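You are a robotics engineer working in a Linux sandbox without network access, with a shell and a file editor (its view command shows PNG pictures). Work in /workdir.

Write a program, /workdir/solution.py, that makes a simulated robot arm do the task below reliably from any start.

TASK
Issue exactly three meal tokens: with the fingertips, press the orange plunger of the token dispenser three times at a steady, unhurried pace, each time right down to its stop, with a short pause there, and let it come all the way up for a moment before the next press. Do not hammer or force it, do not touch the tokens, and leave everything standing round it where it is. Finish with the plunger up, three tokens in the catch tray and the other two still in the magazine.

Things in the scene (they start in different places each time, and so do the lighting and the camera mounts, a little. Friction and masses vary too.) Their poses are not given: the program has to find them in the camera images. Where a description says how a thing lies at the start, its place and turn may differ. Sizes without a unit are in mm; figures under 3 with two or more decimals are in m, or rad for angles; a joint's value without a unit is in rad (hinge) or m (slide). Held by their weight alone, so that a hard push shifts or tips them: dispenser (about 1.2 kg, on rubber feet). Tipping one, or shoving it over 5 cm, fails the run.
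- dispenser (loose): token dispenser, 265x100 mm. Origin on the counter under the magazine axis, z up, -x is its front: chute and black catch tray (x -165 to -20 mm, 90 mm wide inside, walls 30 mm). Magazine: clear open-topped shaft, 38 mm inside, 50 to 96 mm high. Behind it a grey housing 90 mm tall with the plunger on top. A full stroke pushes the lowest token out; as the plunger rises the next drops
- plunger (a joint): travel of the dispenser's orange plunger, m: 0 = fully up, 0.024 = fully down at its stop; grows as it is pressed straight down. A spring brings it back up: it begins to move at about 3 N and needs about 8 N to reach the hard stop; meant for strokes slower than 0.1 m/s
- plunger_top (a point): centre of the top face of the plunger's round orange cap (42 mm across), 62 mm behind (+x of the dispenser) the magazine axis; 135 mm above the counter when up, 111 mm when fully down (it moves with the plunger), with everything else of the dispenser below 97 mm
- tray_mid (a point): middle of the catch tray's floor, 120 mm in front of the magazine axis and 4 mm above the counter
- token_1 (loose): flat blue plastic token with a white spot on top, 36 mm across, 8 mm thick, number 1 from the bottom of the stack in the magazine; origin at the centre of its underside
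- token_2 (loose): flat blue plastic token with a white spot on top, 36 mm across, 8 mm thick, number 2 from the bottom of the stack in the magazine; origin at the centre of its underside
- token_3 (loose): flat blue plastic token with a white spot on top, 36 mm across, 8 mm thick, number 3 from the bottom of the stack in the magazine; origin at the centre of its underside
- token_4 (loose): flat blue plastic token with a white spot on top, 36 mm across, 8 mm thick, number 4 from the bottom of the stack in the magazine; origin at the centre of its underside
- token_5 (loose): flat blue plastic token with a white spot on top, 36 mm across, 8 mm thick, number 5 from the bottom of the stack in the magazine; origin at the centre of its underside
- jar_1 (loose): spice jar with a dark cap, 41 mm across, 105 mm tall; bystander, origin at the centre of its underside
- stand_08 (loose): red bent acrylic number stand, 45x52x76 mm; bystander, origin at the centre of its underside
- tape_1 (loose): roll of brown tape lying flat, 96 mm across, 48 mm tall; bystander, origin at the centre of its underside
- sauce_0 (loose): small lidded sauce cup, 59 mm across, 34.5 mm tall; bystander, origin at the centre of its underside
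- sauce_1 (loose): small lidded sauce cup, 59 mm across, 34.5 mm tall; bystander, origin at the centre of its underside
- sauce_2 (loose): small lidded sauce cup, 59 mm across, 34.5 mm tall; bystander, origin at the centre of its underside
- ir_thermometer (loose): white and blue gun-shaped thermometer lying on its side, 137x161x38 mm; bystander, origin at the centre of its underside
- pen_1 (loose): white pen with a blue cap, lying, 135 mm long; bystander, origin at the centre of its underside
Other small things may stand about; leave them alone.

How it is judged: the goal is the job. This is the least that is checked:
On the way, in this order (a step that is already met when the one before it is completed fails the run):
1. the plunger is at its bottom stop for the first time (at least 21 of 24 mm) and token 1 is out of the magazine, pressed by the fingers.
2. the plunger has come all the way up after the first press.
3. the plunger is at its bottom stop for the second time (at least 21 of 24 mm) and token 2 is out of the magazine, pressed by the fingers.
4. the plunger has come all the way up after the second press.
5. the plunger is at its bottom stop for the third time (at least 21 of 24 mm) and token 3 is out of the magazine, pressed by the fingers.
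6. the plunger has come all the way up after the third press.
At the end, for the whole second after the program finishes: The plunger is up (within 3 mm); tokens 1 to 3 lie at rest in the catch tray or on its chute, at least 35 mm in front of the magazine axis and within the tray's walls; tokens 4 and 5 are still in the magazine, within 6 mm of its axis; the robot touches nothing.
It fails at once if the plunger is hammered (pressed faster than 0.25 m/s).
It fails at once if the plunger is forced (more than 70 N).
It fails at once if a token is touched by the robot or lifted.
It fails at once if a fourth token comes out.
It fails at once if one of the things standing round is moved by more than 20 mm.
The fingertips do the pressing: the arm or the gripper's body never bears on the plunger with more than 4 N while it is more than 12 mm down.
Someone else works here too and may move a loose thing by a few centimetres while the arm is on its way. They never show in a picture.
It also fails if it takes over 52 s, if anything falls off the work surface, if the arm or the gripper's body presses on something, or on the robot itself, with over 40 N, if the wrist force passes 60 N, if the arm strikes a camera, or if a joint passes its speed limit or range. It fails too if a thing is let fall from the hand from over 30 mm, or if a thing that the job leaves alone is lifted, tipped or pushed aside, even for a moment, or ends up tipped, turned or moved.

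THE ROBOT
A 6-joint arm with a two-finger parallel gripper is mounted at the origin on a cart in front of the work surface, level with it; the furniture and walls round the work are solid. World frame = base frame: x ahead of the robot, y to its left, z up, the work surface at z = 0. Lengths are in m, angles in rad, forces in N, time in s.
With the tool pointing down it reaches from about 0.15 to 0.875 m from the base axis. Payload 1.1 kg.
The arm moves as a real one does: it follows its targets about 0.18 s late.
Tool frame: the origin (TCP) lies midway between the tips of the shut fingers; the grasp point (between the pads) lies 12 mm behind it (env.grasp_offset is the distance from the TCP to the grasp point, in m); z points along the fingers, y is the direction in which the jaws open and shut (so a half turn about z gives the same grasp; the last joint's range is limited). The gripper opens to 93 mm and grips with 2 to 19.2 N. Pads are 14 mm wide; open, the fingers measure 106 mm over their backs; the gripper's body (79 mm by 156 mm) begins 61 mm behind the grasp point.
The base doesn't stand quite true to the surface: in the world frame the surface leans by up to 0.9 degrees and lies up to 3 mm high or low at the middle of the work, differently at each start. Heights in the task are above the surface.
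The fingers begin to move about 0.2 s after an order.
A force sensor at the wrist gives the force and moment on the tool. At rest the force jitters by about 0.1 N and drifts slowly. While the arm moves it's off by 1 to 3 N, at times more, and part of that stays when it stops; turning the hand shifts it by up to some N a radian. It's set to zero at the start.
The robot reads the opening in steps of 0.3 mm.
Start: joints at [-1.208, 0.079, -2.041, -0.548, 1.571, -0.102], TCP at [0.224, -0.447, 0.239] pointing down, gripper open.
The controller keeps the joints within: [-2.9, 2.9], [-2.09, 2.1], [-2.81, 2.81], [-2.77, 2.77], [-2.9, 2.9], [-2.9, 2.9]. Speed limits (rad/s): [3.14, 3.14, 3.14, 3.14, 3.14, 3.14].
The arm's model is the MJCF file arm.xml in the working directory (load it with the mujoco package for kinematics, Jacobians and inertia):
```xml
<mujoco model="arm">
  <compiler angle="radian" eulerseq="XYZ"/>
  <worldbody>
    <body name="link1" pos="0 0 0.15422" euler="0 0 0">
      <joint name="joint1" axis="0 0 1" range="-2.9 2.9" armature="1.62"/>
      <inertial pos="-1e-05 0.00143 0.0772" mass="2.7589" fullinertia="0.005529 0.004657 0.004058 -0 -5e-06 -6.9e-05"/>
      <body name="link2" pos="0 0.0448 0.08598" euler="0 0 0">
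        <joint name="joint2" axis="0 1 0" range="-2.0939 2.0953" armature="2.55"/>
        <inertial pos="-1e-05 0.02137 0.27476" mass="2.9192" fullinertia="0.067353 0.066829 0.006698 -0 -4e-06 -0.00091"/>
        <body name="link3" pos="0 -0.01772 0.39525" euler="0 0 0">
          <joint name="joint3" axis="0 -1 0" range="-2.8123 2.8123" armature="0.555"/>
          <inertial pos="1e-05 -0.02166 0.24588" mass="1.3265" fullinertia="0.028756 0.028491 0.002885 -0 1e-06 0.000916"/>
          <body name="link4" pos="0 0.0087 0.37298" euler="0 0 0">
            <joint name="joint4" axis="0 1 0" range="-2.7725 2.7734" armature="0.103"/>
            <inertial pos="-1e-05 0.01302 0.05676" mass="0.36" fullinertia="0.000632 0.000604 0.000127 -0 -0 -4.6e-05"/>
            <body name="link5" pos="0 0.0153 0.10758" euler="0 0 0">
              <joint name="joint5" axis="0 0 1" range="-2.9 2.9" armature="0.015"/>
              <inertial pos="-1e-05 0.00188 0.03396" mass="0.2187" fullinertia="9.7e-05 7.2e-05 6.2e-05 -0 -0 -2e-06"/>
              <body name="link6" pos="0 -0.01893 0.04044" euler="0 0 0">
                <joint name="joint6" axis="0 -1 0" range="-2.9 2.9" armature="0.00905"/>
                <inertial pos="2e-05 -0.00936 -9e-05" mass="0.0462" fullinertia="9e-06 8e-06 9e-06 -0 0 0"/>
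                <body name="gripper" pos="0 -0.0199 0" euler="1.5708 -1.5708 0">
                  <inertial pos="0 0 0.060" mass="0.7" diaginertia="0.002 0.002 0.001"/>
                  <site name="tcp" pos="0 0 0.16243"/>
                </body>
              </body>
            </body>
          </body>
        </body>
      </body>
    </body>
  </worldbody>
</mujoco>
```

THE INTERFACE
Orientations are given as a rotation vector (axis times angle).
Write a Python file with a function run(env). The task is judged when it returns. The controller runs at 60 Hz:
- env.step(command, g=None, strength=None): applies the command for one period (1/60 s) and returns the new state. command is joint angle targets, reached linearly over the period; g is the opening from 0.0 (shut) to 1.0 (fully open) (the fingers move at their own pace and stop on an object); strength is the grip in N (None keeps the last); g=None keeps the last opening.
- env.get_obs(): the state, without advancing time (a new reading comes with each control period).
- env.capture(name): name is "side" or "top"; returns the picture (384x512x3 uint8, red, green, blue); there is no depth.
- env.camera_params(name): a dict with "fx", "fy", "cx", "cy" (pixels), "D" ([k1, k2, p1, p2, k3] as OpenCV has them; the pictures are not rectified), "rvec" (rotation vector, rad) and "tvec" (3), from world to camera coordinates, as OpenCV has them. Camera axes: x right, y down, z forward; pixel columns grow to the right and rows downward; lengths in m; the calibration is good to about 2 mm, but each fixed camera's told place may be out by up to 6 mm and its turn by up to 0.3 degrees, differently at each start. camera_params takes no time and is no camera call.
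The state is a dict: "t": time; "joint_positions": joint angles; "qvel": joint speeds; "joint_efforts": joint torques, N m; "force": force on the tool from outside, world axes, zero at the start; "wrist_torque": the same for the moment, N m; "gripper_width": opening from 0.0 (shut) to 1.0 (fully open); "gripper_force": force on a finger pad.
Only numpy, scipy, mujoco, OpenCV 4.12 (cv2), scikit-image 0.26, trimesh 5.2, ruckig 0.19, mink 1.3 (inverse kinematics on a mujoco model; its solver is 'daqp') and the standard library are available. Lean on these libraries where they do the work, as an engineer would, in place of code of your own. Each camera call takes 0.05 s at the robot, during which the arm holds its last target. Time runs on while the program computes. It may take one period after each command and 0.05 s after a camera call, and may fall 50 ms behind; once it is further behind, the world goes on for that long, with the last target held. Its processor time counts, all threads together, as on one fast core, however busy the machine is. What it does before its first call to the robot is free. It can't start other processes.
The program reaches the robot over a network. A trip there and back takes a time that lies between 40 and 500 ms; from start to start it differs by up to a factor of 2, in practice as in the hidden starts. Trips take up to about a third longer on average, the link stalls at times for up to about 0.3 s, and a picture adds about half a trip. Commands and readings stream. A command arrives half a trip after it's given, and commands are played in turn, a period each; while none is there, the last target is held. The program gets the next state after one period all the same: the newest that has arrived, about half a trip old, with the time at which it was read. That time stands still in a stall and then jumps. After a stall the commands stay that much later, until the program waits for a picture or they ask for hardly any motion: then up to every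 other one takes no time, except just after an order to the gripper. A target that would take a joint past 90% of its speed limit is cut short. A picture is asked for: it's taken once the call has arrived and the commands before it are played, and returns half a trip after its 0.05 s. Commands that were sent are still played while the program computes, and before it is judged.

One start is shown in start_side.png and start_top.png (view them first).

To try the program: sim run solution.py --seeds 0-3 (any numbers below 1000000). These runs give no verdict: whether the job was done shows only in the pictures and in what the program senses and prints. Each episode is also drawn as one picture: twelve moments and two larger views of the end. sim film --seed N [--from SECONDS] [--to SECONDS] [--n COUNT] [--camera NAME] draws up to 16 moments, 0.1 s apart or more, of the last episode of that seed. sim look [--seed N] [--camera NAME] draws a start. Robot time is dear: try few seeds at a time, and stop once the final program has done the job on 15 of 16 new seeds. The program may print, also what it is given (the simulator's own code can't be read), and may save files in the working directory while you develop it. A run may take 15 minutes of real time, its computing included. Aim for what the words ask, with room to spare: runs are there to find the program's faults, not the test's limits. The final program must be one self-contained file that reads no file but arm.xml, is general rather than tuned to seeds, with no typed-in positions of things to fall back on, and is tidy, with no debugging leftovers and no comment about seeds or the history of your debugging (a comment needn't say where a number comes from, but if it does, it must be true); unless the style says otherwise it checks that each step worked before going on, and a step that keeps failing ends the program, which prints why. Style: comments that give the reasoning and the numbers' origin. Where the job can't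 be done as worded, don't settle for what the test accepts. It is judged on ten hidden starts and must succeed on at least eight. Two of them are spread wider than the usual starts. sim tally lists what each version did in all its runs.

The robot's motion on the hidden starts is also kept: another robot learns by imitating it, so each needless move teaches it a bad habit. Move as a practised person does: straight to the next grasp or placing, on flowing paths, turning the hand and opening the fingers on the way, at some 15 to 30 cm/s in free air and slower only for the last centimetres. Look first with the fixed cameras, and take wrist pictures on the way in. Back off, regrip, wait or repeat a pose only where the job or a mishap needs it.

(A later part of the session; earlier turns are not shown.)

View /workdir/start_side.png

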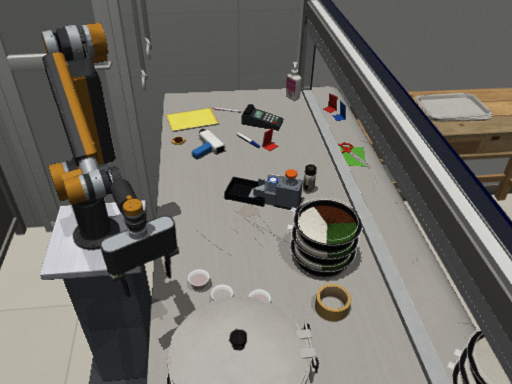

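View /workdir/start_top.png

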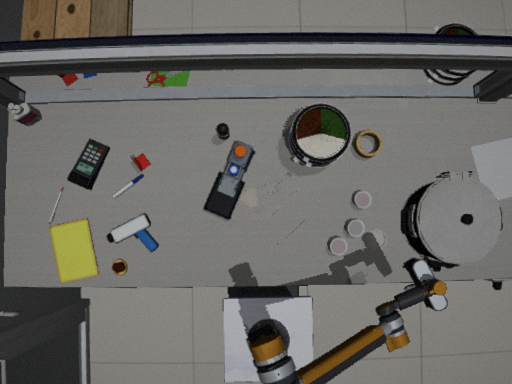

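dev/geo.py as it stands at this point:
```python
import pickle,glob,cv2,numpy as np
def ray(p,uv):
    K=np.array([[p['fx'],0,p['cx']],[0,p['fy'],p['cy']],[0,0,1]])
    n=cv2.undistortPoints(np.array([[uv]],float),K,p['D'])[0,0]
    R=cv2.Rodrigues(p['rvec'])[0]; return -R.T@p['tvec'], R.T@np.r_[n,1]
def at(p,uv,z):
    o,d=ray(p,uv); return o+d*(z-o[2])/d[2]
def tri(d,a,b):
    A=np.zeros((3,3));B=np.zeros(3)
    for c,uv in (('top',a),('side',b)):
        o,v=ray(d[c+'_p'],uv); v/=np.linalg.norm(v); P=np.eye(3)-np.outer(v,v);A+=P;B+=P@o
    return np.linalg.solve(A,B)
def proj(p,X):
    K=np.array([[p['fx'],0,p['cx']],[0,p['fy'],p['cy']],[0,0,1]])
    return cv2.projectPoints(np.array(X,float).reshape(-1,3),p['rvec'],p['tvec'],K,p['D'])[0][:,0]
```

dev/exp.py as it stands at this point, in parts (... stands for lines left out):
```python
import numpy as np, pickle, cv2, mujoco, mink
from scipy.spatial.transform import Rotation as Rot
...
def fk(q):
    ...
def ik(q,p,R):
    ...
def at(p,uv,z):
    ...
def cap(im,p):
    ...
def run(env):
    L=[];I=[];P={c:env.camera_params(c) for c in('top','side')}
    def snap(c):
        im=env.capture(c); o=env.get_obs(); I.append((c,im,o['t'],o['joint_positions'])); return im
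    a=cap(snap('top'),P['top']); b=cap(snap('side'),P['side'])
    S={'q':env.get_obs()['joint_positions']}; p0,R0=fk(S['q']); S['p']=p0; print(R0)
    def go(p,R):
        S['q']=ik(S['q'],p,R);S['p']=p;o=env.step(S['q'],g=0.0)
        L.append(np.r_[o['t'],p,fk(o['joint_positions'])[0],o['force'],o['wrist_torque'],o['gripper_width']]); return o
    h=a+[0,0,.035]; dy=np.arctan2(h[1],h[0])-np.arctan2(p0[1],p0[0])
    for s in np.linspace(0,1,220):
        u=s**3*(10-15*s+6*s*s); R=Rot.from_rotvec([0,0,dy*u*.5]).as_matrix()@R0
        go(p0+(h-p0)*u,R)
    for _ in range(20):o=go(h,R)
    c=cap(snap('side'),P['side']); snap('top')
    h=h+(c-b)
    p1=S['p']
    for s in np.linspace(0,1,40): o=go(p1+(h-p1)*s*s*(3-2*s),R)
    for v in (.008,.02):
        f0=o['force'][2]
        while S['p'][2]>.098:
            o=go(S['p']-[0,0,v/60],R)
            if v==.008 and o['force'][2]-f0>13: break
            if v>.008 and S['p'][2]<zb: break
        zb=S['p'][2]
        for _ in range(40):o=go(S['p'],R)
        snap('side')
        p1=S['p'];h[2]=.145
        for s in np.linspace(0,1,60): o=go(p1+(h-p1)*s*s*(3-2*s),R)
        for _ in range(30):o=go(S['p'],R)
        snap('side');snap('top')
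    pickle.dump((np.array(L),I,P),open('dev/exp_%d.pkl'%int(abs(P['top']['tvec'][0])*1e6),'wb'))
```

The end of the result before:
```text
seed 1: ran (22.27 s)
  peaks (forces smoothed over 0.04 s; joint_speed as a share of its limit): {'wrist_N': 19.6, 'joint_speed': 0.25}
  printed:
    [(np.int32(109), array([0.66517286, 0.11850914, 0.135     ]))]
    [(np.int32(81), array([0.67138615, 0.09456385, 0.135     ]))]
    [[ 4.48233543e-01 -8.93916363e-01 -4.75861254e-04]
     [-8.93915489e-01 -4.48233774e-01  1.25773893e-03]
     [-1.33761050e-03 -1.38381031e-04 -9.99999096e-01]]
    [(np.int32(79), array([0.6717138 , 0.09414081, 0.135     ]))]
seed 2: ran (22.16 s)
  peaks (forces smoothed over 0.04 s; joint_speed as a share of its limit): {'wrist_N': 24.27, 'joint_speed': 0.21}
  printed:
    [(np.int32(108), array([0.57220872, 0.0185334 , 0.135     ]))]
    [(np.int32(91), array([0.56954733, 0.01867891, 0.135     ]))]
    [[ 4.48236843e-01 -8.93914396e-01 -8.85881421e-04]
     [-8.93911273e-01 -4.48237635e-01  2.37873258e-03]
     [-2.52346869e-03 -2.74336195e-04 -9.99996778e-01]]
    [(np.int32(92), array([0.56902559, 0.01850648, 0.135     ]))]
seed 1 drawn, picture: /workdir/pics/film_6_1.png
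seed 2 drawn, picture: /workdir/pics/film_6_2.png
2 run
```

```bash
cd /workdir/dev; python -c "import matplotlib" ; python -c "
from geo import *
np.set_printoptions(precision=2,suppress=True,linewidth=200)
rows=[]
for f in sorted(glob.glob('exp_*.pkl')):
  L,I,P=pickle.load(open(f,'rb'))
  print(f)
  for r in np.r_[L[:280:15],L[280::10]]: print('%.2f'%r[0],r[1:4]*1e3,r[4:7]*1e3,r[7:10],r[10:13],'%.2f'%r[13])
  for c in ('top','side'):
    u,v=proj(P[c],L[-1,4:7]-[.05,0,.03])[0].astype(int)
    r=[cv2.resize(im[v-50:v+50,u-50:u+50,::-1],None,fx=3.2,fy=3.2,interpolation=cv2.INTER_CUBIC) for n,im,t,q in I if n==c]
    r+=[r[0]*0]*(6-len(r)); rows.append(np.hstack(r))
cv2.imwrite('/tmp/a.png',np.vstack(rows))
"
```

View /tmp/a.png

View /workdir/pics/film_6_1.png

```text
exp_47558.pkl
0.34 [ 224.08 -446.79  238.13] [ 224.08 -446.79  238.13] [ 0.14 -0.13  0.14] [ 0. -0. -0.] 1.00
0.58 [ 225.35 -445.16  237.93] [ 224.08 -446.8   238.13] [-0.03  0.02 -0.06] [0. 0. 0.] 1.00
0.84 [ 233.21 -435.08  236.72] [ 225.61 -445.41  237.93] [-0.03 -0.04  0.27] [-0.01  0.01  0.01] 0.39
1.09 [ 251.52 -411.62  233.89] [ 233.69 -434.69  236.62] [-0.62  0.17  0.21] [-0.01  0.01 -0.  ] 0.01
1.33 [ 281.59 -373.08  229.24] [ 250.99 -412.62  234.03] [ 0.47 -0.18  0.56] [-0.01  0.01  0.  ] 0.01
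1.59 [ 322.7 -320.4  222.9] [ 281.5  -373.93  229.46] [-0.42  1.61 -0.76] [ 0.02 -0.02  0.  ] 0.01
1.84 [ 372.52 -256.54  215.2 ] [ 318.11 -327.43  223.95] [0.12 0.41 1.72] [-0.01  0.01  0.01] 0.01
2.09 [ 427.65 -185.9   206.69] [ 366.57 -266.13  217.94] [ 0.73  0.19 -0.29] [-0.    0.    0.01] 0.01
2.34 [ 484.04 -113.63  197.98] [ 419.91 -196.28  208.75] [0.05 0.93 0.44] [-0.01 -0.01  0.01] 0.01
2.58 [537.5  -45.11 189.72] [ 472.14 -129.34  200.92] [ 0.36  1.53 -0.45] [ 0.   -0.    0.01] 0.01
2.83 [584.2   14.73 182.51] [527.89 -57.78 192.58] [0.54 0.26 0.43] [ 0.01 -0.01  0.  ] 0.01
3.08 [621.09  62.01 176.81] [575.57   3.94 185.19] [ 0.08  0.26 -0.96] [ 0.02 -0.01  0.  ] 0.01
3.34 [646.44  94.5  172.89] [615.    55.29 178.87] [-0.32  0.36 -0.7 ] [ 0.02 -0.01  0.01] 0.01
3.59 [660.28 112.24 170.76] [641.77  90.25 174.49] [ 0.36  0.57 -1.08] [ 0.02 -0.01  0.01] 0.01
3.83 [664.89 118.14 170.04] [657.32 109.42 171.67] [ 0.27  0.61 -0.36] [ 0.01 -0.01  0.01] 0.01
4.08 [665.17 118.51 170.  ] [663.78 116.85 170.27] [ 0.26  0.79 -0.32] [0.02 0.   0.02] 0.01
4.67 [665.17 118.51 170.  ] [665.17 118.46 170.03] [ 0.02  0.25 -0.27] [ 0.01 -0.    0.01] 0.01
4.92 [665.28 118.37 170.  ] [665.18 118.49 170.01] [ 0.26  0.43 -0.28] [ 0.01 -0.01  0.01] 0.01
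5.16 [665.46 118.14 170.  ] [665.25 118.5  170.  ] [ 0.17  0.34 -0.14] [0.01 0.   0.  ] 0.01
5.33 [665.5  118.09 169.87] [665.34 118.51 170.  ] [-0.    0.65 -0.15] [ 0.01 -0.   -0.  ] 0.01
5.50 [665.5  118.09 168.53] [665.4  118.52 169.97] [0.12 0.3  0.05] [ 0.   -0.01  0.01] 0.01
5.67 [665.5  118.09 167.2 ] [665.48 118.52 169.33] [-0.1   0.29  0.08] [0.01 0.01 0.  ] 0.01
5.84 [665.5  118.09 165.87] [666.04 118.58 168.59] [0.42 0.24 0.22] [ 0.01 -0.01  0.01] 0.01
6.00 [665.5  118.09 164.53] [665.75 118.55 166.98] [-0.44  0.1   0.23] [ 0.   -0.01  0.01] 0.01
6.17 [665.5  118.09 163.2 ] [665.6  118.25 165.38] [-0.02  0.45  0.05] [ 0.   -0.01  0.01] 0.01
6.34 [665.5  118.09 161.87] [665.55 118.11 164.  ] [-0.21  0.66 -0.13] [ 0.   -0.01  0.01] 0.01
6.51 [665.5  118.09 160.53] [665.52 118.08 162.63] [0.56 0.34 0.08] [ 0.01 -0.    0.01] 0.01
6.67 [665.5  118.09 159.2 ] [665.51 118.08 161.28] [0.36 0.4  0.08] [ 0.01 -0.01  0.01] 0.01
6.82 [665.5  118.09 157.87] [665.51 118.08 160.14] [ 0.42  0.62 -0.17] [ 0.01 -0.01  0.01] 0.01
7.01 [665.5  118.09 156.53] [665.5  118.08 158.61] [0.5  0.35 0.16] [ 0.   -0.01  0.01] 0.01
7.17 [665.5  118.09 155.2 ] [665.5  118.08 157.27] [0.18 0.53 0.  ] [ 0.01 -0.01  0.01] 0.01
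7.33 [665.5  118.09 153.87] [665.5  118.08 156.01] [0.1  0.39 0.18] [ 0.   -0.01  0.01] 0.01
7.51 [665.5  118.09 152.53] [665.5  118.08 154.6 ] [-0.06  0.24  0.35] [ 0.01 -0.01  0.01] 0.01
7.67 [665.5  118.09 151.2 ] [665.5  118.08 153.27] [0.41 0.22 0.11] [ 0.   -0.01  0.01] 0.01
7.83 [665.5  118.09 149.87] [665.5  118.08 152.  ] [0.19 0.52 0.35] [ 0.01 -0.01  0.01] 0.01
8.00 [665.5  118.09 148.53] [665.5  118.08 150.67] [0.43 0.44 0.46] [ 0.01 -0.01  0.01] 0.01
8.18 [665.5  118.09 147.2 ] [665.5  118.08 149.27] [0.41 0.57 0.41] [-0.   -0.01  0.01] 0.01
8.32 [665.5  118.09 145.87] [665.5  118.1  148.14] [0.05 0.28 0.13] [ 0.   -0.01  0.02] 0.01
8.50 [665.5  118.09 144.53] [665.5  118.1  146.67] [0.47 0.48 0.2 ] [-0.   -0.01  0.01] 0.01
8.68 [665.5  118.09 143.2 ] [665.5  118.1  145.27] [0.12 0.4  0.05] [0.   0.   0.01] 0.01
8.84 [665.5  118.09 141.87] [665.5  118.1  143.96] [0.3  0.34 0.33] [ 0. -0.  0.] 0.01
9.00 [665.5  118.09 140.53] [665.5  118.1  142.74] [0.2 0.4 0.1] [ 0.   -0.01  0.01] 0.01
9.17 [665.5  118.09 139.2 ] [665.5 118.1 141.4] [0.19 0.15 0.15] [ 0.01 -0.01  0.  ] 0.01
9.34 [665.5  118.09 137.87] [665.5 118.1 140. ] [0.07 0.45 0.16] [ 0.   -0.01  0.02] 0.01
9.51 [665.5  118.09 136.53] [665.5  118.1  138.67] [0.28 0.38 0.08] [ 0.   -0.01  0.01] 0.01
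9.68 [665.5  118.09 135.2 ] [665.5  118.1  137.34] [0.58 0.61 0.14] [ 0.01 -0.01  0.01] 0.01
9.84 [665.5  118.09 133.87] [665.5 118.1 136. ] [0.15 0.41 0.42] [ 0.   -0.    0.01] 0.01
10.00 [665.5  118.09 132.53] [665.5  118.1  134.74] [ 0.27  0.48 -0.12] [ 0.01 -0.    0.01] 0.01
10.16 [665.5  118.09 131.2 ] [665.5  118.1  133.47] [0.34 0.19 0.31] [ 0.01 -0.    0.01] 0.01
10.33 [665.5  118.09 129.87] [665.64 118.12 132.69] [-1.96  0.04  2.85] [-0.06  0.46  0.  ] 0.01
10.49 [665.5  118.09 128.53] [665.62 118.12 131.29] [-2.22  0.17  3.51] [-0.05  0.5   0.01] 0.01
10.66 [665.5  118.09 127.2 ] [665.61 118.12 129.8 ] [-2.59  0.18  3.89] [-0.06  0.54  0.  ] 0.01
10.82 [665.5  118.09 125.87] [665.6  118.11 128.41] [-3.01  0.41  4.33] [-0.05  0.6   0.01] 0.01
11.00 [665.5  118.09 124.53] [665.58 118.11 126.94] [-3.   -0.07  4.57] [-0.05  0.64 -0.01] 0.01
11.17 [665.5  118.09 123.2 ] [665.57 118.11 125.58] [-3.03 -0.05  4.87] [-0.05  0.67  0.  ] 0.01
11.33 [665.5  118.09 121.87] [665.56 118.11 124.22] [-3.52  0.25  5.19] [-0.06  0.7   0.  ] 0.01
11.50 [665.5  118.09 120.53] [665.55 118.11 122.9 ] [-3.68  0.01  5.42] [-0.06  0.76  0.  ] 0.01
11.68 [665.5  118.09 119.2 ] [665.54 118.11 121.55] [-4.01 -0.22  5.62] [-0.06  0.81 -0.  ] 0.01
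11.83 [665.5  118.09 117.87] [665.53 118.11 120.33] [-4.44 -0.09  6.11] [-0.06  0.87 -0.01] 0.01
12.00 [665.5  118.09 116.53] [665.52 118.11 119.02] [-4.22 -0.42  5.9 ] [-0.07  0.9  -0.01] 0.01
12.17 [665.5  118.09 115.2 ] [665.51 118.1  117.72] [-4.79  0.01  6.25] [-0.07  0.94 -0.  ] 0.01
12.34 [665.5  118.09 113.87] [665.51 118.1  116.36] [-4.96 -0.22  6.69] [-0.08  1.   -0.  ] 0.01
12.48 [665.5  118.09 112.53] [665.5  118.1  115.26] [-5.62  0.03  7.28] [-0.09  1.05  0.  ] 0.01
12.67 [665.5  118.09 111.2 ] [665.5  118.1  113.85] [-5.74  0.17  7.73] [-0.09  1.09 -0.01] 0.01
12.83 [665.5  118.09 109.87] [665.49 118.1  112.56] [-5.95 -0.05  7.57] [-0.09  1.15  0.  ] 0.01
13.01 [665.5  118.09 108.53] [665.49 118.1  111.21] [-6.25 -0.48  8.01] [-0.1  1.2 -0. ] 0.01
13.18 [665.5  118.09 107.2 ] [665.47 118.1  109.9 ] [-6.37  0.01  7.92] [-0.1   1.23 -0.  ] 0.01
13.34 [665.5  118.09 105.87] [665.8  118.13 108.98] [-7.18  0.04 10.91] [-0.13  1.43 -0.  ] 0.01
13.49 [665.5  118.09 104.53] [666.35 118.12 108.93] [-7.7  -0.37 12.72] [-0.18  1.48 -0.01] 0.01
13.67 [665.5  118.09 104.4 ] [667.04 118.12 108.84] [-8.31 -0.77 15.8 ] [-0.24  1.64 -0.01] 0.01
13.83 [665.5  118.09 104.4 ] [667.4  118.11 108.81] [-8.76 -0.99 16.74] [-0.27  1.71 -0.01] 0.01
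14.00 [665.5  118.09 104.4 ] [667.48 118.11 108.8 ] [-8.91 -0.82 16.93] [-0.27  1.72 -0.01] 0.01
14.17 [665.5  118.09 104.4 ] [667.48 118.11 108.8 ] [-9.05 -0.97 16.96] [-0.28  1.75 -0.01] 0.01
14.51 [665.5  118.09 106.44] [667.48 118.11 108.8 ] [-9.1  -0.72 16.96] [-0.28  1.75 -0.02] 0.01
14.68 [665.5  118.09 113.43] [667.47 118.11 108.8 ] [-8.58 -0.79 16.88] [-0.28  1.66 -0.01] 0.01
14.84 [665.5  118.09 123.15] [667.14 118.08 110.03] [2.38 0.71 7.03] [-0.01 -0.34  0.  ] 0.01
15.01 [665.5  118.09 133.23] [667.14 118.08 116.9 ] [ 3.87 -0.07  5.32] [ 0.03 -0.63  0.01] 0.01
15.18 [665.5  118.09 141.29] [666.11 117.99 125.63] [3.47 0.58 3.05] [ 0.05 -0.55  0.03] 0.01
15.35 [665.5  118.09 144.97] [664.34 117.93 134.16] [0.77 0.27 0.01] [ 0.02 -0.01  0.01] 0.01
15.51 [665.5  118.09 145.  ] [664.28 117.93 140.21] [0.53 0.73 0.02] [ 0.01 -0.01  0.01] 0.01
15.68 [665.5  118.09 145.  ] [665.01 118.02 143.74] [ 0.15  0.59 -0.29] [ 0.01 -0.01  0.01] 0.01
15.84 [665.5  118.09 145.  ] [665.21 118.05 144.39] [ 0.11  0.33 -0.26] [ 0.01 -0.01  0.01] 0.01
16.34 [665.5  118.09 142.  ] [665.46 118.08 144.94] [ 0.07  0.31 -0.14] [0.01 0.   0.  ] 0.01
16.51 [665.5  118.09 138.67] [666.   118.13 145.32] [-0.13  0.18 -0.15] [ 0.01 -0.01 -0.  ] 0.01
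16.68 [665.5  118.09 135.33] [666.28 118.16 142.33] [0.31 0.36 0.42] [-0.01 -0.01  0.  ] 0.01
16.85 [665.5  118.09 132.  ] [665.76 118.11 137.75] [ 0.42  0.58 -0.14] [0.   0.   0.01] 0.01
17.02 [665.5  118.09 128.67] [665.6  118.09 134.05] [0.37 0.34 0.14] [ 0.   -0.01  0.01] 0.01
17.18 [665.5  118.09 125.33] [665.72 118.1  131.45] [-2.72  0.48  3.46] [-0.06  0.55  0.01] 0.01
17.35 [665.5  118.09 122.  ] [665.69 118.1  128.02] [-3.07 -0.09  3.72] [-0.07  0.65  0.  ] 0.01
17.52 [665.5  118.09 118.67] [665.65 118.1  124.49] [-3.42 -0.03  4.99] [-0.08  0.75  0.  ] 0.01
17.68 [665.5  118.09 115.33] [665.62 118.1  121.15] [-4.57  0.04  5.65] [-0.08  0.84  0.  ] 0.01
17.83 [665.5  118.09 112.  ] [665.61 118.1  118.58] [-4.88  0.32  6.42] [-0.1   0.95 -0.  ] 0.01
18.02 [665.5  118.09 108.67] [665.59 118.1  115.12] [-5.76 -0.08  7.01] [-0.11  1.09 -0.  ] 0.01
18.18 [665.5  118.09 105.33] [665.58 118.1  112.06] [-6.12 -0.44  7.8 ] [-0.13  1.21 -0.  ] 0.01
18.34 [665.5  118.09 104.33] [665.67 118.11 108.94] [-8.3  -0.29 12.37] [-0.16  1.62 -0.01] 0.01
18.52 [665.5  118.09 104.33] [667.09 118.2  108.82] [-8.44 -1.16 16.  ] [-0.31  1.6  -0.01] 0.01
18.68 [665.5  118.09 104.33] [667.43 118.22 108.8 ] [-8.77 -1.49 16.75] [-0.37  1.68 -0.01] 0.01
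18.84 [665.5  118.09 104.33] [667.48 118.22 108.8 ] [-8.96 -1.47 16.7 ] [-0.37  1.69 -0.01] 0.01
19.18 [665.5  118.09 105.51] [667.48 118.22 108.8 ] [-9.13 -1.73 16.8 ] [-0.37  1.71 -0.  ] 0.01
19.34 [665.5  118.09 111.68] [667.48 118.22 108.8 ] [-9.06 -1.57 16.69] [-0.37  1.71 -0.01] 0.01
19.52 [665.5  118.09 121.07] [667.18 118.16 109.52] [1.69 0.26 7.04] [-0.01 -0.24  0.  ] 0.01
19.69 [665.5  118.09 131.28] [667.19 118.16 116.51] [2.94 0.21 5.49] [ 0.03 -0.56  0.01] 0.01
19.85 [665.5  118.09 139.95] [666.44 118.09 124.96] [3.57 0.5  3.29] [ 0.05 -0.57  0.02] 0.01
20.02 [665.5  118.09 144.7 ] [664.93 117.95 133.48] [0.49 0.54 0.39] [ 0.02 -0.02  0.01] 0.01
20.18 [665.5  118.09 145.  ] [664.19 117.89 139.6 ] [0.24 0.4  0.3 ] [ 0.02 -0.    0.  ] 0.01
20.35 [665.5  118.09 145.  ] [665.   117.97 143.56] [ 0.44  0.45 -0.22] [ 0.01 -0.    0.01] 0.01
20.52 [665.5  118.09 145.  ] [665.21 117.99 144.35] [ 0.29  0.51 -0.15] [ 0.01 -0.    0.02] 0.01
exp_58578.pkl
0.42 [ 223.91 -446.35  237.57] [ 223.92 -446.34  237.57] [ 0.13  0.02 -0.06] [ 0.    0.01 -0.  ] 1.00
0.67 [ 224.92 -445.    237.38] [ 223.92 -446.35  237.57] [ 0.06 -0.   -0.08] [0. 0. 0.] 1.00
0.92 [ 231.13 -436.72  236.17] [ 224.64 -445.02  236.71] [-0.11 -0.67 -0.19] [-0.01  0.    0.  ] 0.45
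1.16 [ 245.58 -417.42  233.37] [ 230.61 -437.3   235.95] [-0.4  -0.55  0.3 ] [-0.01  0.01  0.01] 0.01
1.42 [ 269.33 -385.73  228.76] [ 245.12 -418.2   233.44] [ 0.48 -0.96 -1.54] [-0.01  0.    0.01] 0.01
1.67 [ 301.79 -342.4   222.46] [ 268.4  -387.44  229.05] [-0.88 -0.04 -0.49] [-0.  0. -0.] 0.01
1.91 [ 341.13 -289.89  214.83] [ 299.08 -346.84  223.23] [-0.87 -0.69  1.18] [-0.    0.01  0.01] 0.01
2.17 [ 384.66 -231.8   206.39] [ 339.08 -293.8   215.63] [-0.41  0.16 -0.02] [ 0.   -0.01  0.  ] 0.01
2.42 [ 429.18 -172.37  197.75] [ 382.1  -236.61  208.68] [-1.02  0.61  0.37] [ 0.   -0.01  0.01] 0.01
2.65 [ 471.4  -116.02  189.56] [ 421.24 -182.54  199.93] [-0.02  0.32 -0.6 ] [-0.   -0.   -0.01] 0.01
2.92 [508.27 -66.81 182.4 ] [ 466.16 -122.31  191.28] [-0.36  0.69 -0.06] [ 0.01 -0.    0.01] 0.01
3.17 [537.4  -27.93 176.75] [503.28 -72.27 184.03] [0.5  0.02 0.11] [ 0.01 -0.   -0.  ] 0.01
3.42 [557.42  -1.21 172.87] [533.19 -32.11 178.28] [0.   0.06 0.17] [ 0.02 -0.01  0.  ] 0.01
3.67 [568.35  13.38 170.75] [555.34  -3.69 173.52] [-0.25 -0.85  0.35] [ 0.01 -0.    0.  ] 0.01
3.92 [571.98  18.23 170.04] [566.85  11.38 171.03] [-0.02  0.36  0.26] [ 0.01 -0.    0.  ] 0.01
4.17 [572.21  18.53 170.  ] [571.46  17.46 170.16] [-0.46 -0.08  0.17] [ 0.01 -0.    0.  ] 0.01
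4.73 [572.21  18.53 170.  ] [572.2   18.48 170.02] [0.35 0.13 0.49] [0.   0.   0.01] 0.01
5.03 [572.04  18.48 170.  ] [572.21  18.54 170.  ] [ 0.48 -0.11  0.28] [0.   0.01 0.  ] 0.01
5.28 [571.76  18.38 170.  ] [572.21  18.54 170.  ] [ 0.29 -0.05  0.36] [-0.01  0.    0.  ] 0.01
5.44 [571.69  18.36 169.87] [572.21  18.54 170.  ] [0.33 0.16 0.4 ] [0.01 0.   0.  ] 0.01
5.62 [571.69  18.36 168.53] [572.13  18.55 169.92] [ 0.32 -0.01  0.46] [ 0.  0. -0.] 0.01
5.77 [571.69  18.36 167.2 ] [571.88  18.56 169.57] [ 0.25 -0.27  0.49] [0.01 0.   0.01] 0.01
5.94 [571.69  18.36 165.87] [571.82  18.56 168.58] [-0.14  0.08  0.25] [-0. -0. -0.] 0.01
6.10 [571.69  18.36 164.53] [571.72  18.57 167.  ] [0.05 0.23 0.01] [ 0.01  0.   -0.  ] 0.01
6.28 [571.69  18.36 163.2 ] [571.7   18.57 165.47] [ 0.24 -0.34 -0.06] [ 0.   -0.    0.01] 0.01
6.44 [571.69  18.36 161.87] [571.69  18.57 164.09] [0.13 0.05 0.18] [-0.    0.    0.01] 0.01
6.60 [571.69  18.36 160.53] [571.68  18.57 162.81] [-0.33 -0.38 -0.11] [ 0.01 -0.   -0.  ] 0.01
6.78 [571.69  18.36 159.2 ] [571.68  18.57 161.41] [ 0.22  0.16 -0.11] [ 0. -0.  0.] 0.01
6.92 [571.69  18.36 157.87] [571.68  18.57 160.2 ] [0.3  0.16 0.36] [ 0.01 -0.   -0.  ] 0.01
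7.12 [571.69  18.36 156.53] [571.69  18.5  158.67] [ 0.12 -0.02  0.2 ] [ 0.01 -0.   -0.  ] 0.01
7.28 [571.69  18.36 155.2 ] [571.69  18.35 157.4 ] [-0.14 -0.25  0.67] [-0.   -0.01 -0.01] 0.01
7.42 [571.69  18.36 153.87] [571.69  18.34 156.2 ] [-0.14 -0.05  0.03] [ 0.   -0.01 -0.01] 0.01
7.61 [571.69  18.36 152.53] [571.69  18.34 154.74] [0.21 0.04 0.49] [ 0.01 -0.    0.01] 0.01
7.78 [571.69  18.36 151.2 ] [571.69  18.34 153.4 ] [-0.03  0.25 -0.16] [ 0.  0. -0.] 0.01
7.94 [571.69  18.36 149.87] [571.69  18.34 152.07] [ 0.02 -0.2  -0.01] [ 0.01 -0.   -0.  ] 0.01
8.11 [571.69  18.36 148.53] [571.69  18.34 150.74] [0.3  0.08 0.49] [ 0. -0.  0.] 0.01
8.28 [571.69  18.36 147.2 ] [571.69  18.34 149.41] [-0.11 -0.16  0.09] [-0.  0. -0.] 0.01
8.44 [571.69  18.36 145.87] [571.69  18.34 148.07] [ 0.44 -0.31  0.02] [0.01 0.   0.01] 0.01
8.61 [571.69  18.36 144.53] [571.69  18.32 146.74] [ 0.17 -0.26 -0.24] [ 0.01 -0.01 -0.  ] 0.01
8.78 [571.69  18.36 143.2 ] [571.69  18.32 145.4 ] [ 0.15 -0.29 -0.  ] [ 0.   -0.01  0.01] 0.01
8.93 [571.69  18.36 141.87] [571.69  18.32 144.21] [ 0.21 -0.05 -0.09] [ 0.   -0.    0.01] 0.01
9.11 [571.69  18.36 140.53] [571.69  18.32 142.74] [-0.05  0.11  0.09] [-0.    0.01  0.  ] 0.01
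9.28 [571.69  18.36 139.2 ] [571.69  18.32 141.4 ] [ 0.33 -0.2  -0.18] [0.01 0.   0.  ] 0.01
9.44 [571.69  18.36 137.87] [571.69  18.32 140.07] [ 0.21 -0.11  0.21] [ 0. -0. -0.] 0.01
9.60 [571.69  18.36 136.53] [571.69  18.32 138.81] [ 0.01 -0.32  0.08] [0.   0.   0.01] 0.01
9.78 [571.69  18.36 135.2 ] [571.68  18.32 137.35] [-0.1  -0.04  0.13] [-0. -0. -0.] 0.01
9.94 [571.69  18.36 133.87] [571.71  18.32 136.53] [-0.09 -0.29 -0.01] [ 0.   -0.    0.01] 0.01
10.10 [571.69  18.36 132.53] [571.7   18.32 135.4 ] [ 0.09 -0.01 -0.24] [ 0.01 -0.01 -0.  ] 0.01
10.28 [571.69  18.36 131.2 ] [571.8   18.33 134.11] [-1.89  0.22  2.71] [0.06 0.37 0.02] 0.01
10.44 [571.69  18.36 129.87] [571.81  18.33 133.09] [-1.98  0.2   2.95] [0.07 0.4  0.01] 0.01
10.61 [571.69  18.36 128.53] [571.82  18.34 131.66] [-2.35  0.2   3.33] [0.11 0.43 0.01] 0.01
10.77 [571.69  18.36 127.2 ] [571.83  18.35 130.32] [-2.4   0.45  3.96] [0.12 0.48 0.01] 0.01
10.94 [571.69  18.36 125.87] [571.83  18.36 128.89] [-2.62  0.46  4.23] [0.16 0.48 0.01] 0.01
11.11 [571.69  18.36 124.53] [571.83  18.36 127.54] [-2.77  0.85  4.86] [0.17 0.48 0.01] 0.01
11.28 [571.69  18.36 123.2 ] [571.83  18.37 126.2 ] [-2.73  1.22  5.34] [0.19 0.49 0.01] 0.01
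11.43 [571.69  18.36 121.87] [571.83  18.38 124.93] [-2.69  1.33  5.35] [0.21 0.48 0.01] 0.01
11.61 [571.69  18.36 120.53] [571.84  18.39 123.56] [-3.06  1.43  5.34] [0.24 0.52 0.01] 0.01
11.78 [571.69  18.36 119.2 ] [571.85  18.4  122.27] [-2.88  1.28  5.91] [0.24 0.56 0.01] 0.01
11.93 [571.69  18.36 117.87] [571.86  18.41 121.04] [-3.    1.31  6.26] [0.25 0.6  0.01] 0.01
12.11 [571.69  18.36 116.53] [571.87  18.43 119.67] [-3.29  1.38  5.88] [0.27 0.62 0.01] 0.01
12.27 [571.69  18.36 115.2 ] [571.88  18.44 118.44] [-3.27  1.15  6.44] [0.27 0.65 0.01] 0.01
12.45 [571.69  18.36 113.87] [571.89  18.45 117.02] [-3.65  1.37  6.65] [0.28 0.7  0.01] 0.01
12.61 [571.69  18.36 112.53] [571.89  18.46 115.79] [-4.01  1.11  6.64] [0.3  0.73 0.02] 0.01
12.76 [571.69  18.36 111.2 ] [571.9   18.47 114.63] [-4.17  1.31  7.38] [0.3  0.76 0.01] 0.01
12.93 [571.69  18.36 109.87] [571.91  18.49 113.27] [-4.57  1.3   7.48] [0.32 0.81 0.02] 0.01
13.10 [571.69  18.36 108.53] [571.92  18.5  111.98] [-4.44  1.73  7.84] [0.33 0.84 0.01] 0.01
13.28 [571.69  18.36 107.2 ] [571.93  18.51 110.54] [-4.61  1.88  7.86] [0.33 0.87 0.02] 0.01
13.45 [571.69  18.36 105.87] [572.27  18.5  109.91] [-9.2   1.61 13.68] [0.36 1.64 0.01] 0.01
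13.60 [571.69  18.36 105.87] [572.74  18.47 109.83] [-10.8    1.57  17.51] [0.35 1.93 0.  ] 0.01
13.77 [571.69  18.36 105.87] [573.39  18.44 109.75] [-11.33   1.99  20.23] [0.37 2.1  0.02] 0.01
13.93 [571.69  18.36 105.87] [573.56  18.43 109.74] [-11.34   1.76  20.7 ] [0.36 2.13 0.01] 0.01
14.11 [571.69  18.36 105.87] [573.59  18.43 109.74] [-11.41   2.    20.93] [0.37 2.15 0.01] 0.01
14.45 [571.69  18.36 108.32] [573.59  18.43 109.74] [-11.51   1.95  20.87] [0.36 2.16 0.01] 0.01
14.62 [571.69  18.36 115.43] [573.46  18.4  109.8 ] [-7.86  1.44 18.42] [0.26 1.45 0.01] 0.01
14.78 [571.69  18.36 124.94] [573.1   18.36 111.3 ] [1.74 0.64 6.97] [ 0.08 -0.36  0.01] 0.01
14.95 [571.69  18.36 134.56] [573.02  18.29 118.61] [ 2.7  -0.21  5.03] [ 0.03 -0.56 -0.  ] 0.01
15.12 [571.69  18.36 142.01] [572.3   18.26 127.52] [ 2.84 -0.14  3.61] [-0.02 -0.62 -0.01] 0.01
15.28 [571.69  18.36 145.  ] [570.37  18.37 135.13] [-0.35  0.33  0.12] [ 0.  0. -0.] 0.01
15.45 [571.69  18.36 145.  ] [570.41  18.37 141.1 ] [ 0.02 -0.12  0.6 ] [ 0.   -0.01 -0.  ] 0.01
15.62 [571.69  18.36 145.  ] [571.12  18.33 143.86] [-0.09  0.09  0.18] [ 0.   -0.01 -0.  ] 0.01
15.78 [571.69  18.36 145.  ] [571.38  18.31 144.47] [-0.07  0.17  0.08] [ 0.01 -0.01 -0.01] 0.01
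16.29 [571.69  18.36 141.67] [571.64  18.3  144.94] [-0.12  0.2   0.02] [ 0.01 -0.    0.  ] 0.01
16.44 [571.69  18.36 138.33] [572.37  18.26 145.21] [ 0.07  0.24 -0.09] [ 0. -0. -0.] 0.01
16.62 [571.69  18.36 135.  ] [572.38  18.25 141.67] [-0.22  0.34 -0.18] [ 0.01 -0.    0.  ] 0.01
16.79 [571.69  18.36 131.67] [571.94  18.31 137.58] [-0.06 -0.32 -0.09] [ 0.01 -0.    0.  ] 0.01
16.94 [571.69  18.36 128.33] [571.78  18.31 134.34] [-0.01 -0.08  0.37] [ 0.01 -0.   -0.  ] 0.01
17.12 [571.69  18.36 125.  ] [571.9   18.34 132.72] [-2.53  0.35  2.88] [0.06 0.45 0.01] 0.01
17.29 [571.69  18.36 121.67] [571.92  18.36 129.9 ] [-2.58  0.52  4.03] [0.09 0.5  0.01] 0.01
17.45 [571.69  18.36 118.33] [571.92  18.39 126.71] [-2.69  0.74  4.25] [0.12 0.52 0.01] 0.01
17.63 [571.69  18.36 115.  ] [571.94  18.41 123.04] [-3.16  0.52  5.71] [0.17 0.58 0.01] 0.01
17.80 [571.69  18.36 111.67] [571.96  18.44 119.81] [-3.86  0.73  6.36] [0.2  0.67 0.01] 0.01
17.95 [571.69  18.36 108.33] [571.98  18.47 116.89] [-4.27  0.97  6.68] [0.21 0.75 0.  ] 0.01
18.12 [571.69  18.36 105.67] [572.   18.5 113.5] [-4.64  1.46  7.56] [0.26 0.84 0.  ] 0.01
18.29 [571.69  18.36 105.67] [572.02  18.53 110.25] [-4.91  1.6   8.18] [0.26 0.93 0.01] 0.01
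18.47 [571.69  18.36 105.67] [573.32  18.52 109.76] [-12.91   1.95  21.39] [0.33 2.33 0.  ] 0.01
18.62 [571.69  18.36 105.67] [573.75  18.49 109.76] [-11.92   1.65  20.7 ] [0.32 2.11 0.01] 0.01
18.97 [571.69  18.36 105.7 ] [573.83  18.49 109.75] [-11.87   1.93  20.97] [0.32 2.15 0.01] 0.01
19.14 [571.69  18.36 109.26] [573.83  18.49 109.75] [-12.06   1.71  21.01] [0.33 2.16 0.01] 0.01
19.32 [571.69  18.36 117.07] [573.84  18.49 109.76] [-11.85   1.86  21.13] [0.32 2.16 0.01] 0.01
19.48 [571.69  18.36 126.83] [573.45  18.44 110.03] [-0.58  0.45  9.09] [0.07 0.1  0.01] 0.01
19.64 [571.69  18.36 136.25] [573.33  18.39 114.61] [ 2.85 -0.36  5.57] [ 0.01 -0.49  0.  ] 0.01
19.81 [571.69  18.36 143.03] [573.17  18.32 123.18] [ 4.09 -0.22  4.04] [-0.05 -0.74 -0.02] 0.01
19.99 [571.69  18.36 145.  ] [571.5   18.39 132.64] [ 2.28 -0.68  2.21] [-0.03 -0.44 -0.01] 0.01
20.14 [571.69  18.36 145.  ] [569.76  18.49 137.9 ] [ 0.26  0.26 -0.07] [ 0.01  0.   -0.01] 0.01
20.32 [571.69  18.36 145.  ] [570.95  18.4  143.16] [0.07 0.02 0.26] [ 0.01 -0.01 -0.  ] 0.01
Traceback (most recent call last):
  File "<string>", line 1, in <module>
    import matplotlib
ModuleNotFoundError: No module named 'matplotlib'
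```

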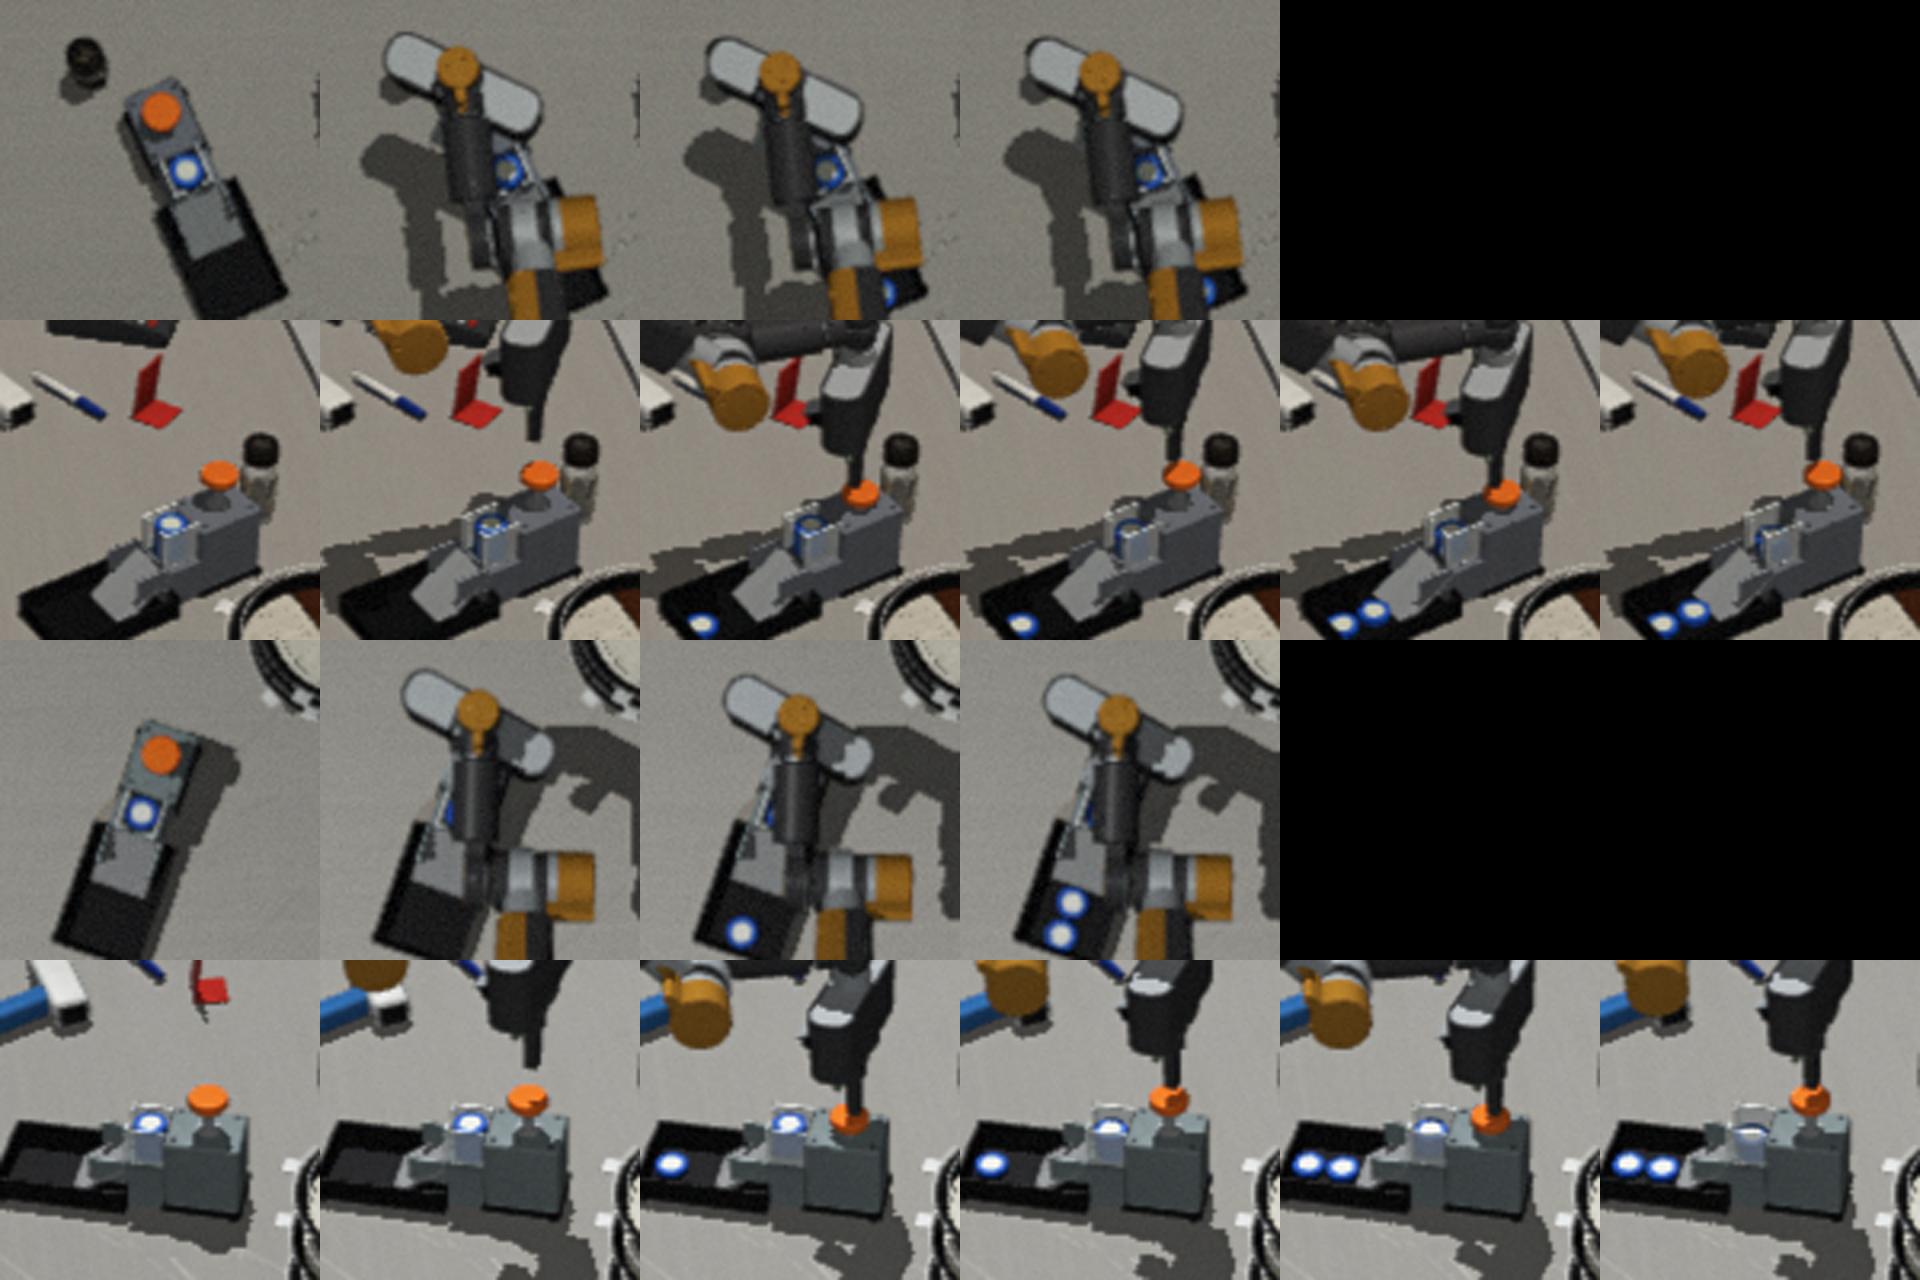

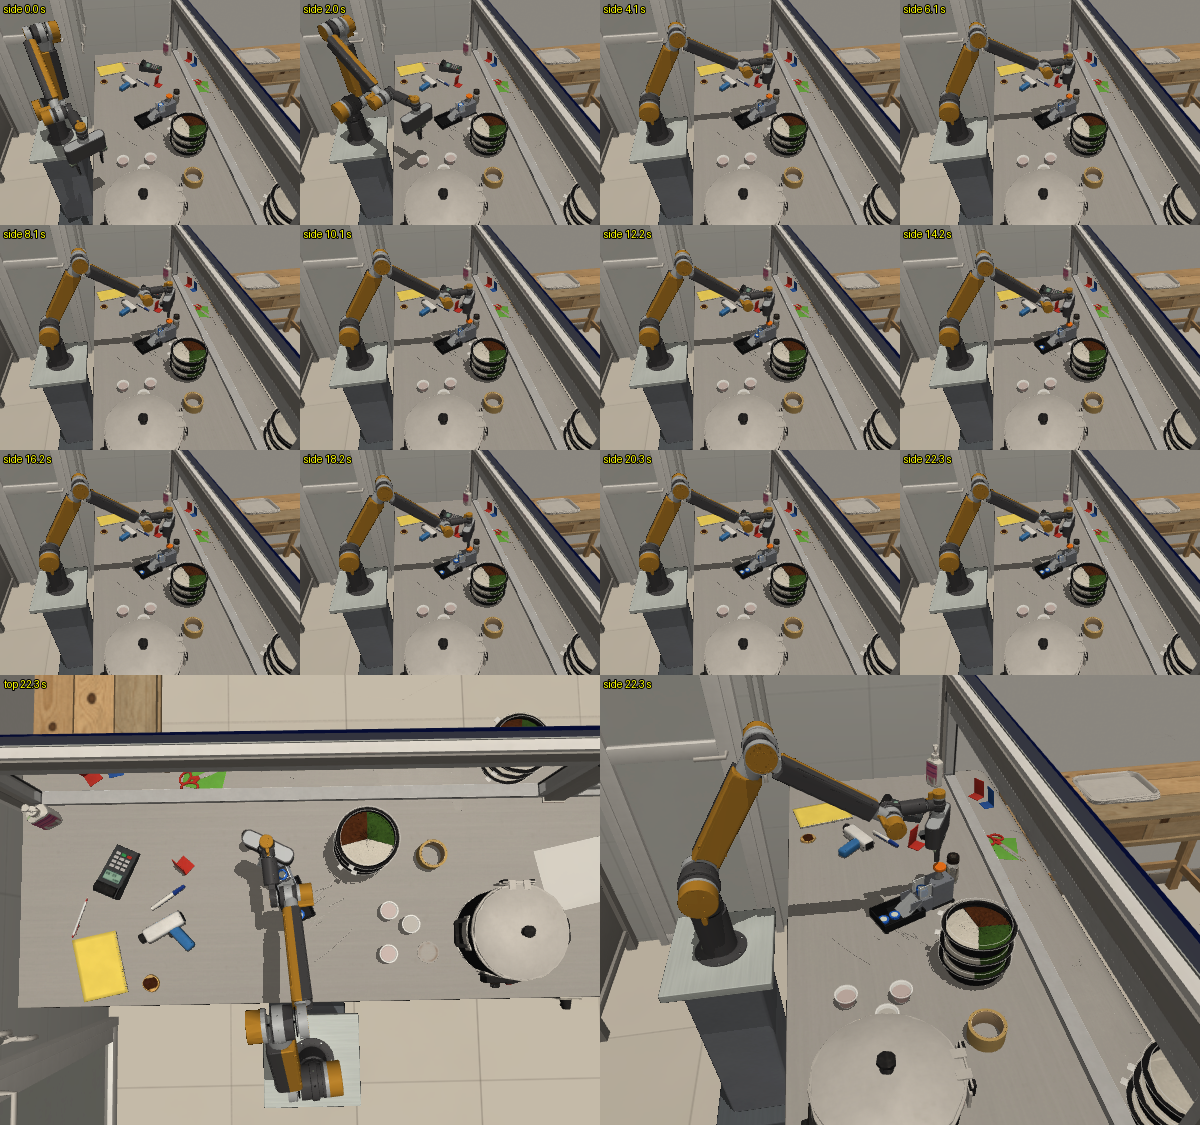

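```bash
cd /workdir; python - <<'E'
s=open('dev/exp.py').read()
s=s.replace("o['gripper_width']])","o['gripper_width'],S['q'],o['joint_positions'],o['joint_efforts']])")
a=s.index("    for v in (.008"); b=s.index("    pickle.dump")
s=s[:a]+'''    rad=np.r_[h[:2],0]/np.linalg.norm(h[:2])
    def mv(d,n,w):
        p1=S['p']
        for s in np.linspace(0,1,n): o=go(p1+d*s*s*(3-2*s),R)
        for _ in range(w): o=go(S['p'],R)
        return o
    o=mv(np.array([0,0,.118-h[2]]),90,40)
    for k in range(5): o=mv(-rad*.0012,12,30)
    f0=0
    while S['p'][2]>.098 and o['force'][2]<12: o=go(S['p']-[0,0,.008/60],R)
    mv(rad*0,2,40); snap('side')
    for k in range(3): o=mv(-rad*.0012,12,30)
    snap('side')
    mv(np.array([0,0,.145-S['p'][2]])+rad*.0096,60,30); snap('side')
'''+s[b:].replace('exp_','ex2_')
open('dev/exp2.py','w').write(s)
E
sim run dev/exp2.py --seeds 3-4 | grep -v '^    '; cd dev; python -c "
from geo import *
np.set_printoptions(precision=2,suppress=True,linewidth=220)
for f in sorted(glob.glob('ex2_*.pkl')):
  L,I,P=pickle.load(open(f,'rb'))
  print(f)
  for r in L[280::14]: print('%.2f'%r[0],r[1:4]*1e3,r[4:7]*1e3,r[7:10],(r[20:26]-r[14:20])*1e3,r[27:30])
"
```

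```text
seed 3: stopped at 4.56 s: the program stopped with an error, or used up its computing time (4.56 s)
  peaks (forces smoothed over 0.04 s; joint_speed as a share of its limit): {'wrist_N': 0.25, 'joint_speed': 0.26}
  printed:
seed 4: stopped at 4.50 s: the program stopped with an error, or used up its computing time (4.5 s)
  peaks (forces smoothed over 0.04 s; joint_speed as a share of its limit): {'wrist_N': 0.36, 'joint_speed': 0.21}
  printed:
seed 3 drawn, picture: /workdir/pics/film_8_3.png
seed 4 drawn, picture: /workdir/pics/film_8_4.png
2 run
```

View /workdir/pics/film_8_3.png

```bash
cd /workdir; sed -n 24,70p dev/exp2.py
```

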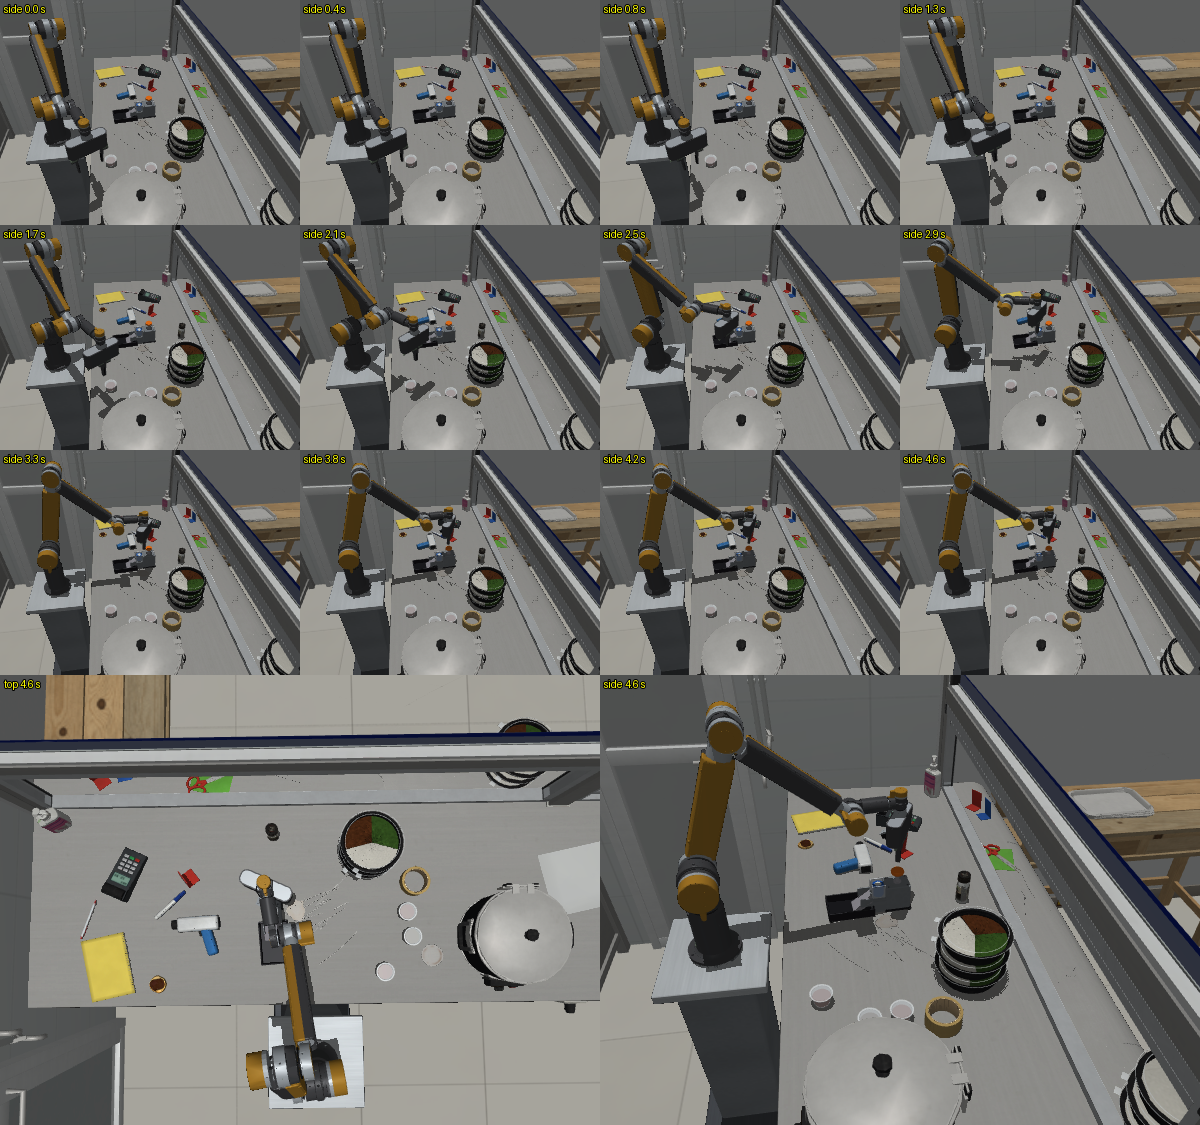

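```text
def run(env):
    L=[];I=[];P={c:env.camera_params(c) for c in('top','side')}
    def snap(c):
        im=env.capture(c); o=env.get_obs(); I.append((c,im,o['t'],o['joint_positions'])); return im
    a=cap(snap('top'),P['top']); b=cap(snap('side'),P['side'])
    S={'q':env.get_obs()['joint_positions']}; p0,R0=fk(S['q']); S['p']=p0; print(R0)
    def go(p,R):
        S['q']=ik(S['q'],p,R);S['p']=p;o=env.step(S['q'],g=0.0)
        L.append(np.r_[o['t'],p,fk(o['joint_positions'])[0],o['force'],o['wrist_torque'],o['gripper_width'],S['q'],o['joint_positions'],o['joint_efforts']]); return o
    h=a+[0,0,.035]; dy=np.arctan2(h[1],h[0])-np.arctan2(p0[1],p0[0])
    for s in np.linspace(0,1,220):
        u=s**3*(10-15*s+6*s*s); R=Rot.from_rotvec([0,0,dy*u*.5]).as_matrix()@R0
        go(p0+(h-p0)*u,R)
    for _ in range(20):o=go(h,R)
    c=cap(snap('side'),P['side']); snap('top')
    h=h+(c-b)
    p1=S['p']
    for s in np.linspace(0,1,40): o=go(p1+(h-p1)*s*s*(3-2*s),R)
    rad=np.r_[h[:2],0]/np.linalg.norm(h[:2])
    def mv(d,n,w):
        p1=S['p']
        for s in np.linspace(0,1,n): o=go(p1+d*s*s*(3-2*s),R)
        for _ in range(w): o=go(S['p'],R)
        return o
    o=mv(np.array([0,0,.118-h[2]]),90,40)
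    for k in range(5): o=mv(-rad*.0012,12,30)
    f0=0
    while S['p'][2]>.098 and o['force'][2]<12: o=go(S['p']-[0,0,.008/60],R)
    mv(rad*0,2,40); snap('side')
    for k in range(3): o=mv(-rad*.0012,12,30)
    snap('side')
    mv(np.array([0,0,.145-S['p'][2]])+rad*.0096,60,30); snap('side')
    pickle.dump((np.array(L),I,P),open('dev/ex2_%d.pkl'%int(abs(P['top']['tvec'][0])*1e6),'wb'))
```

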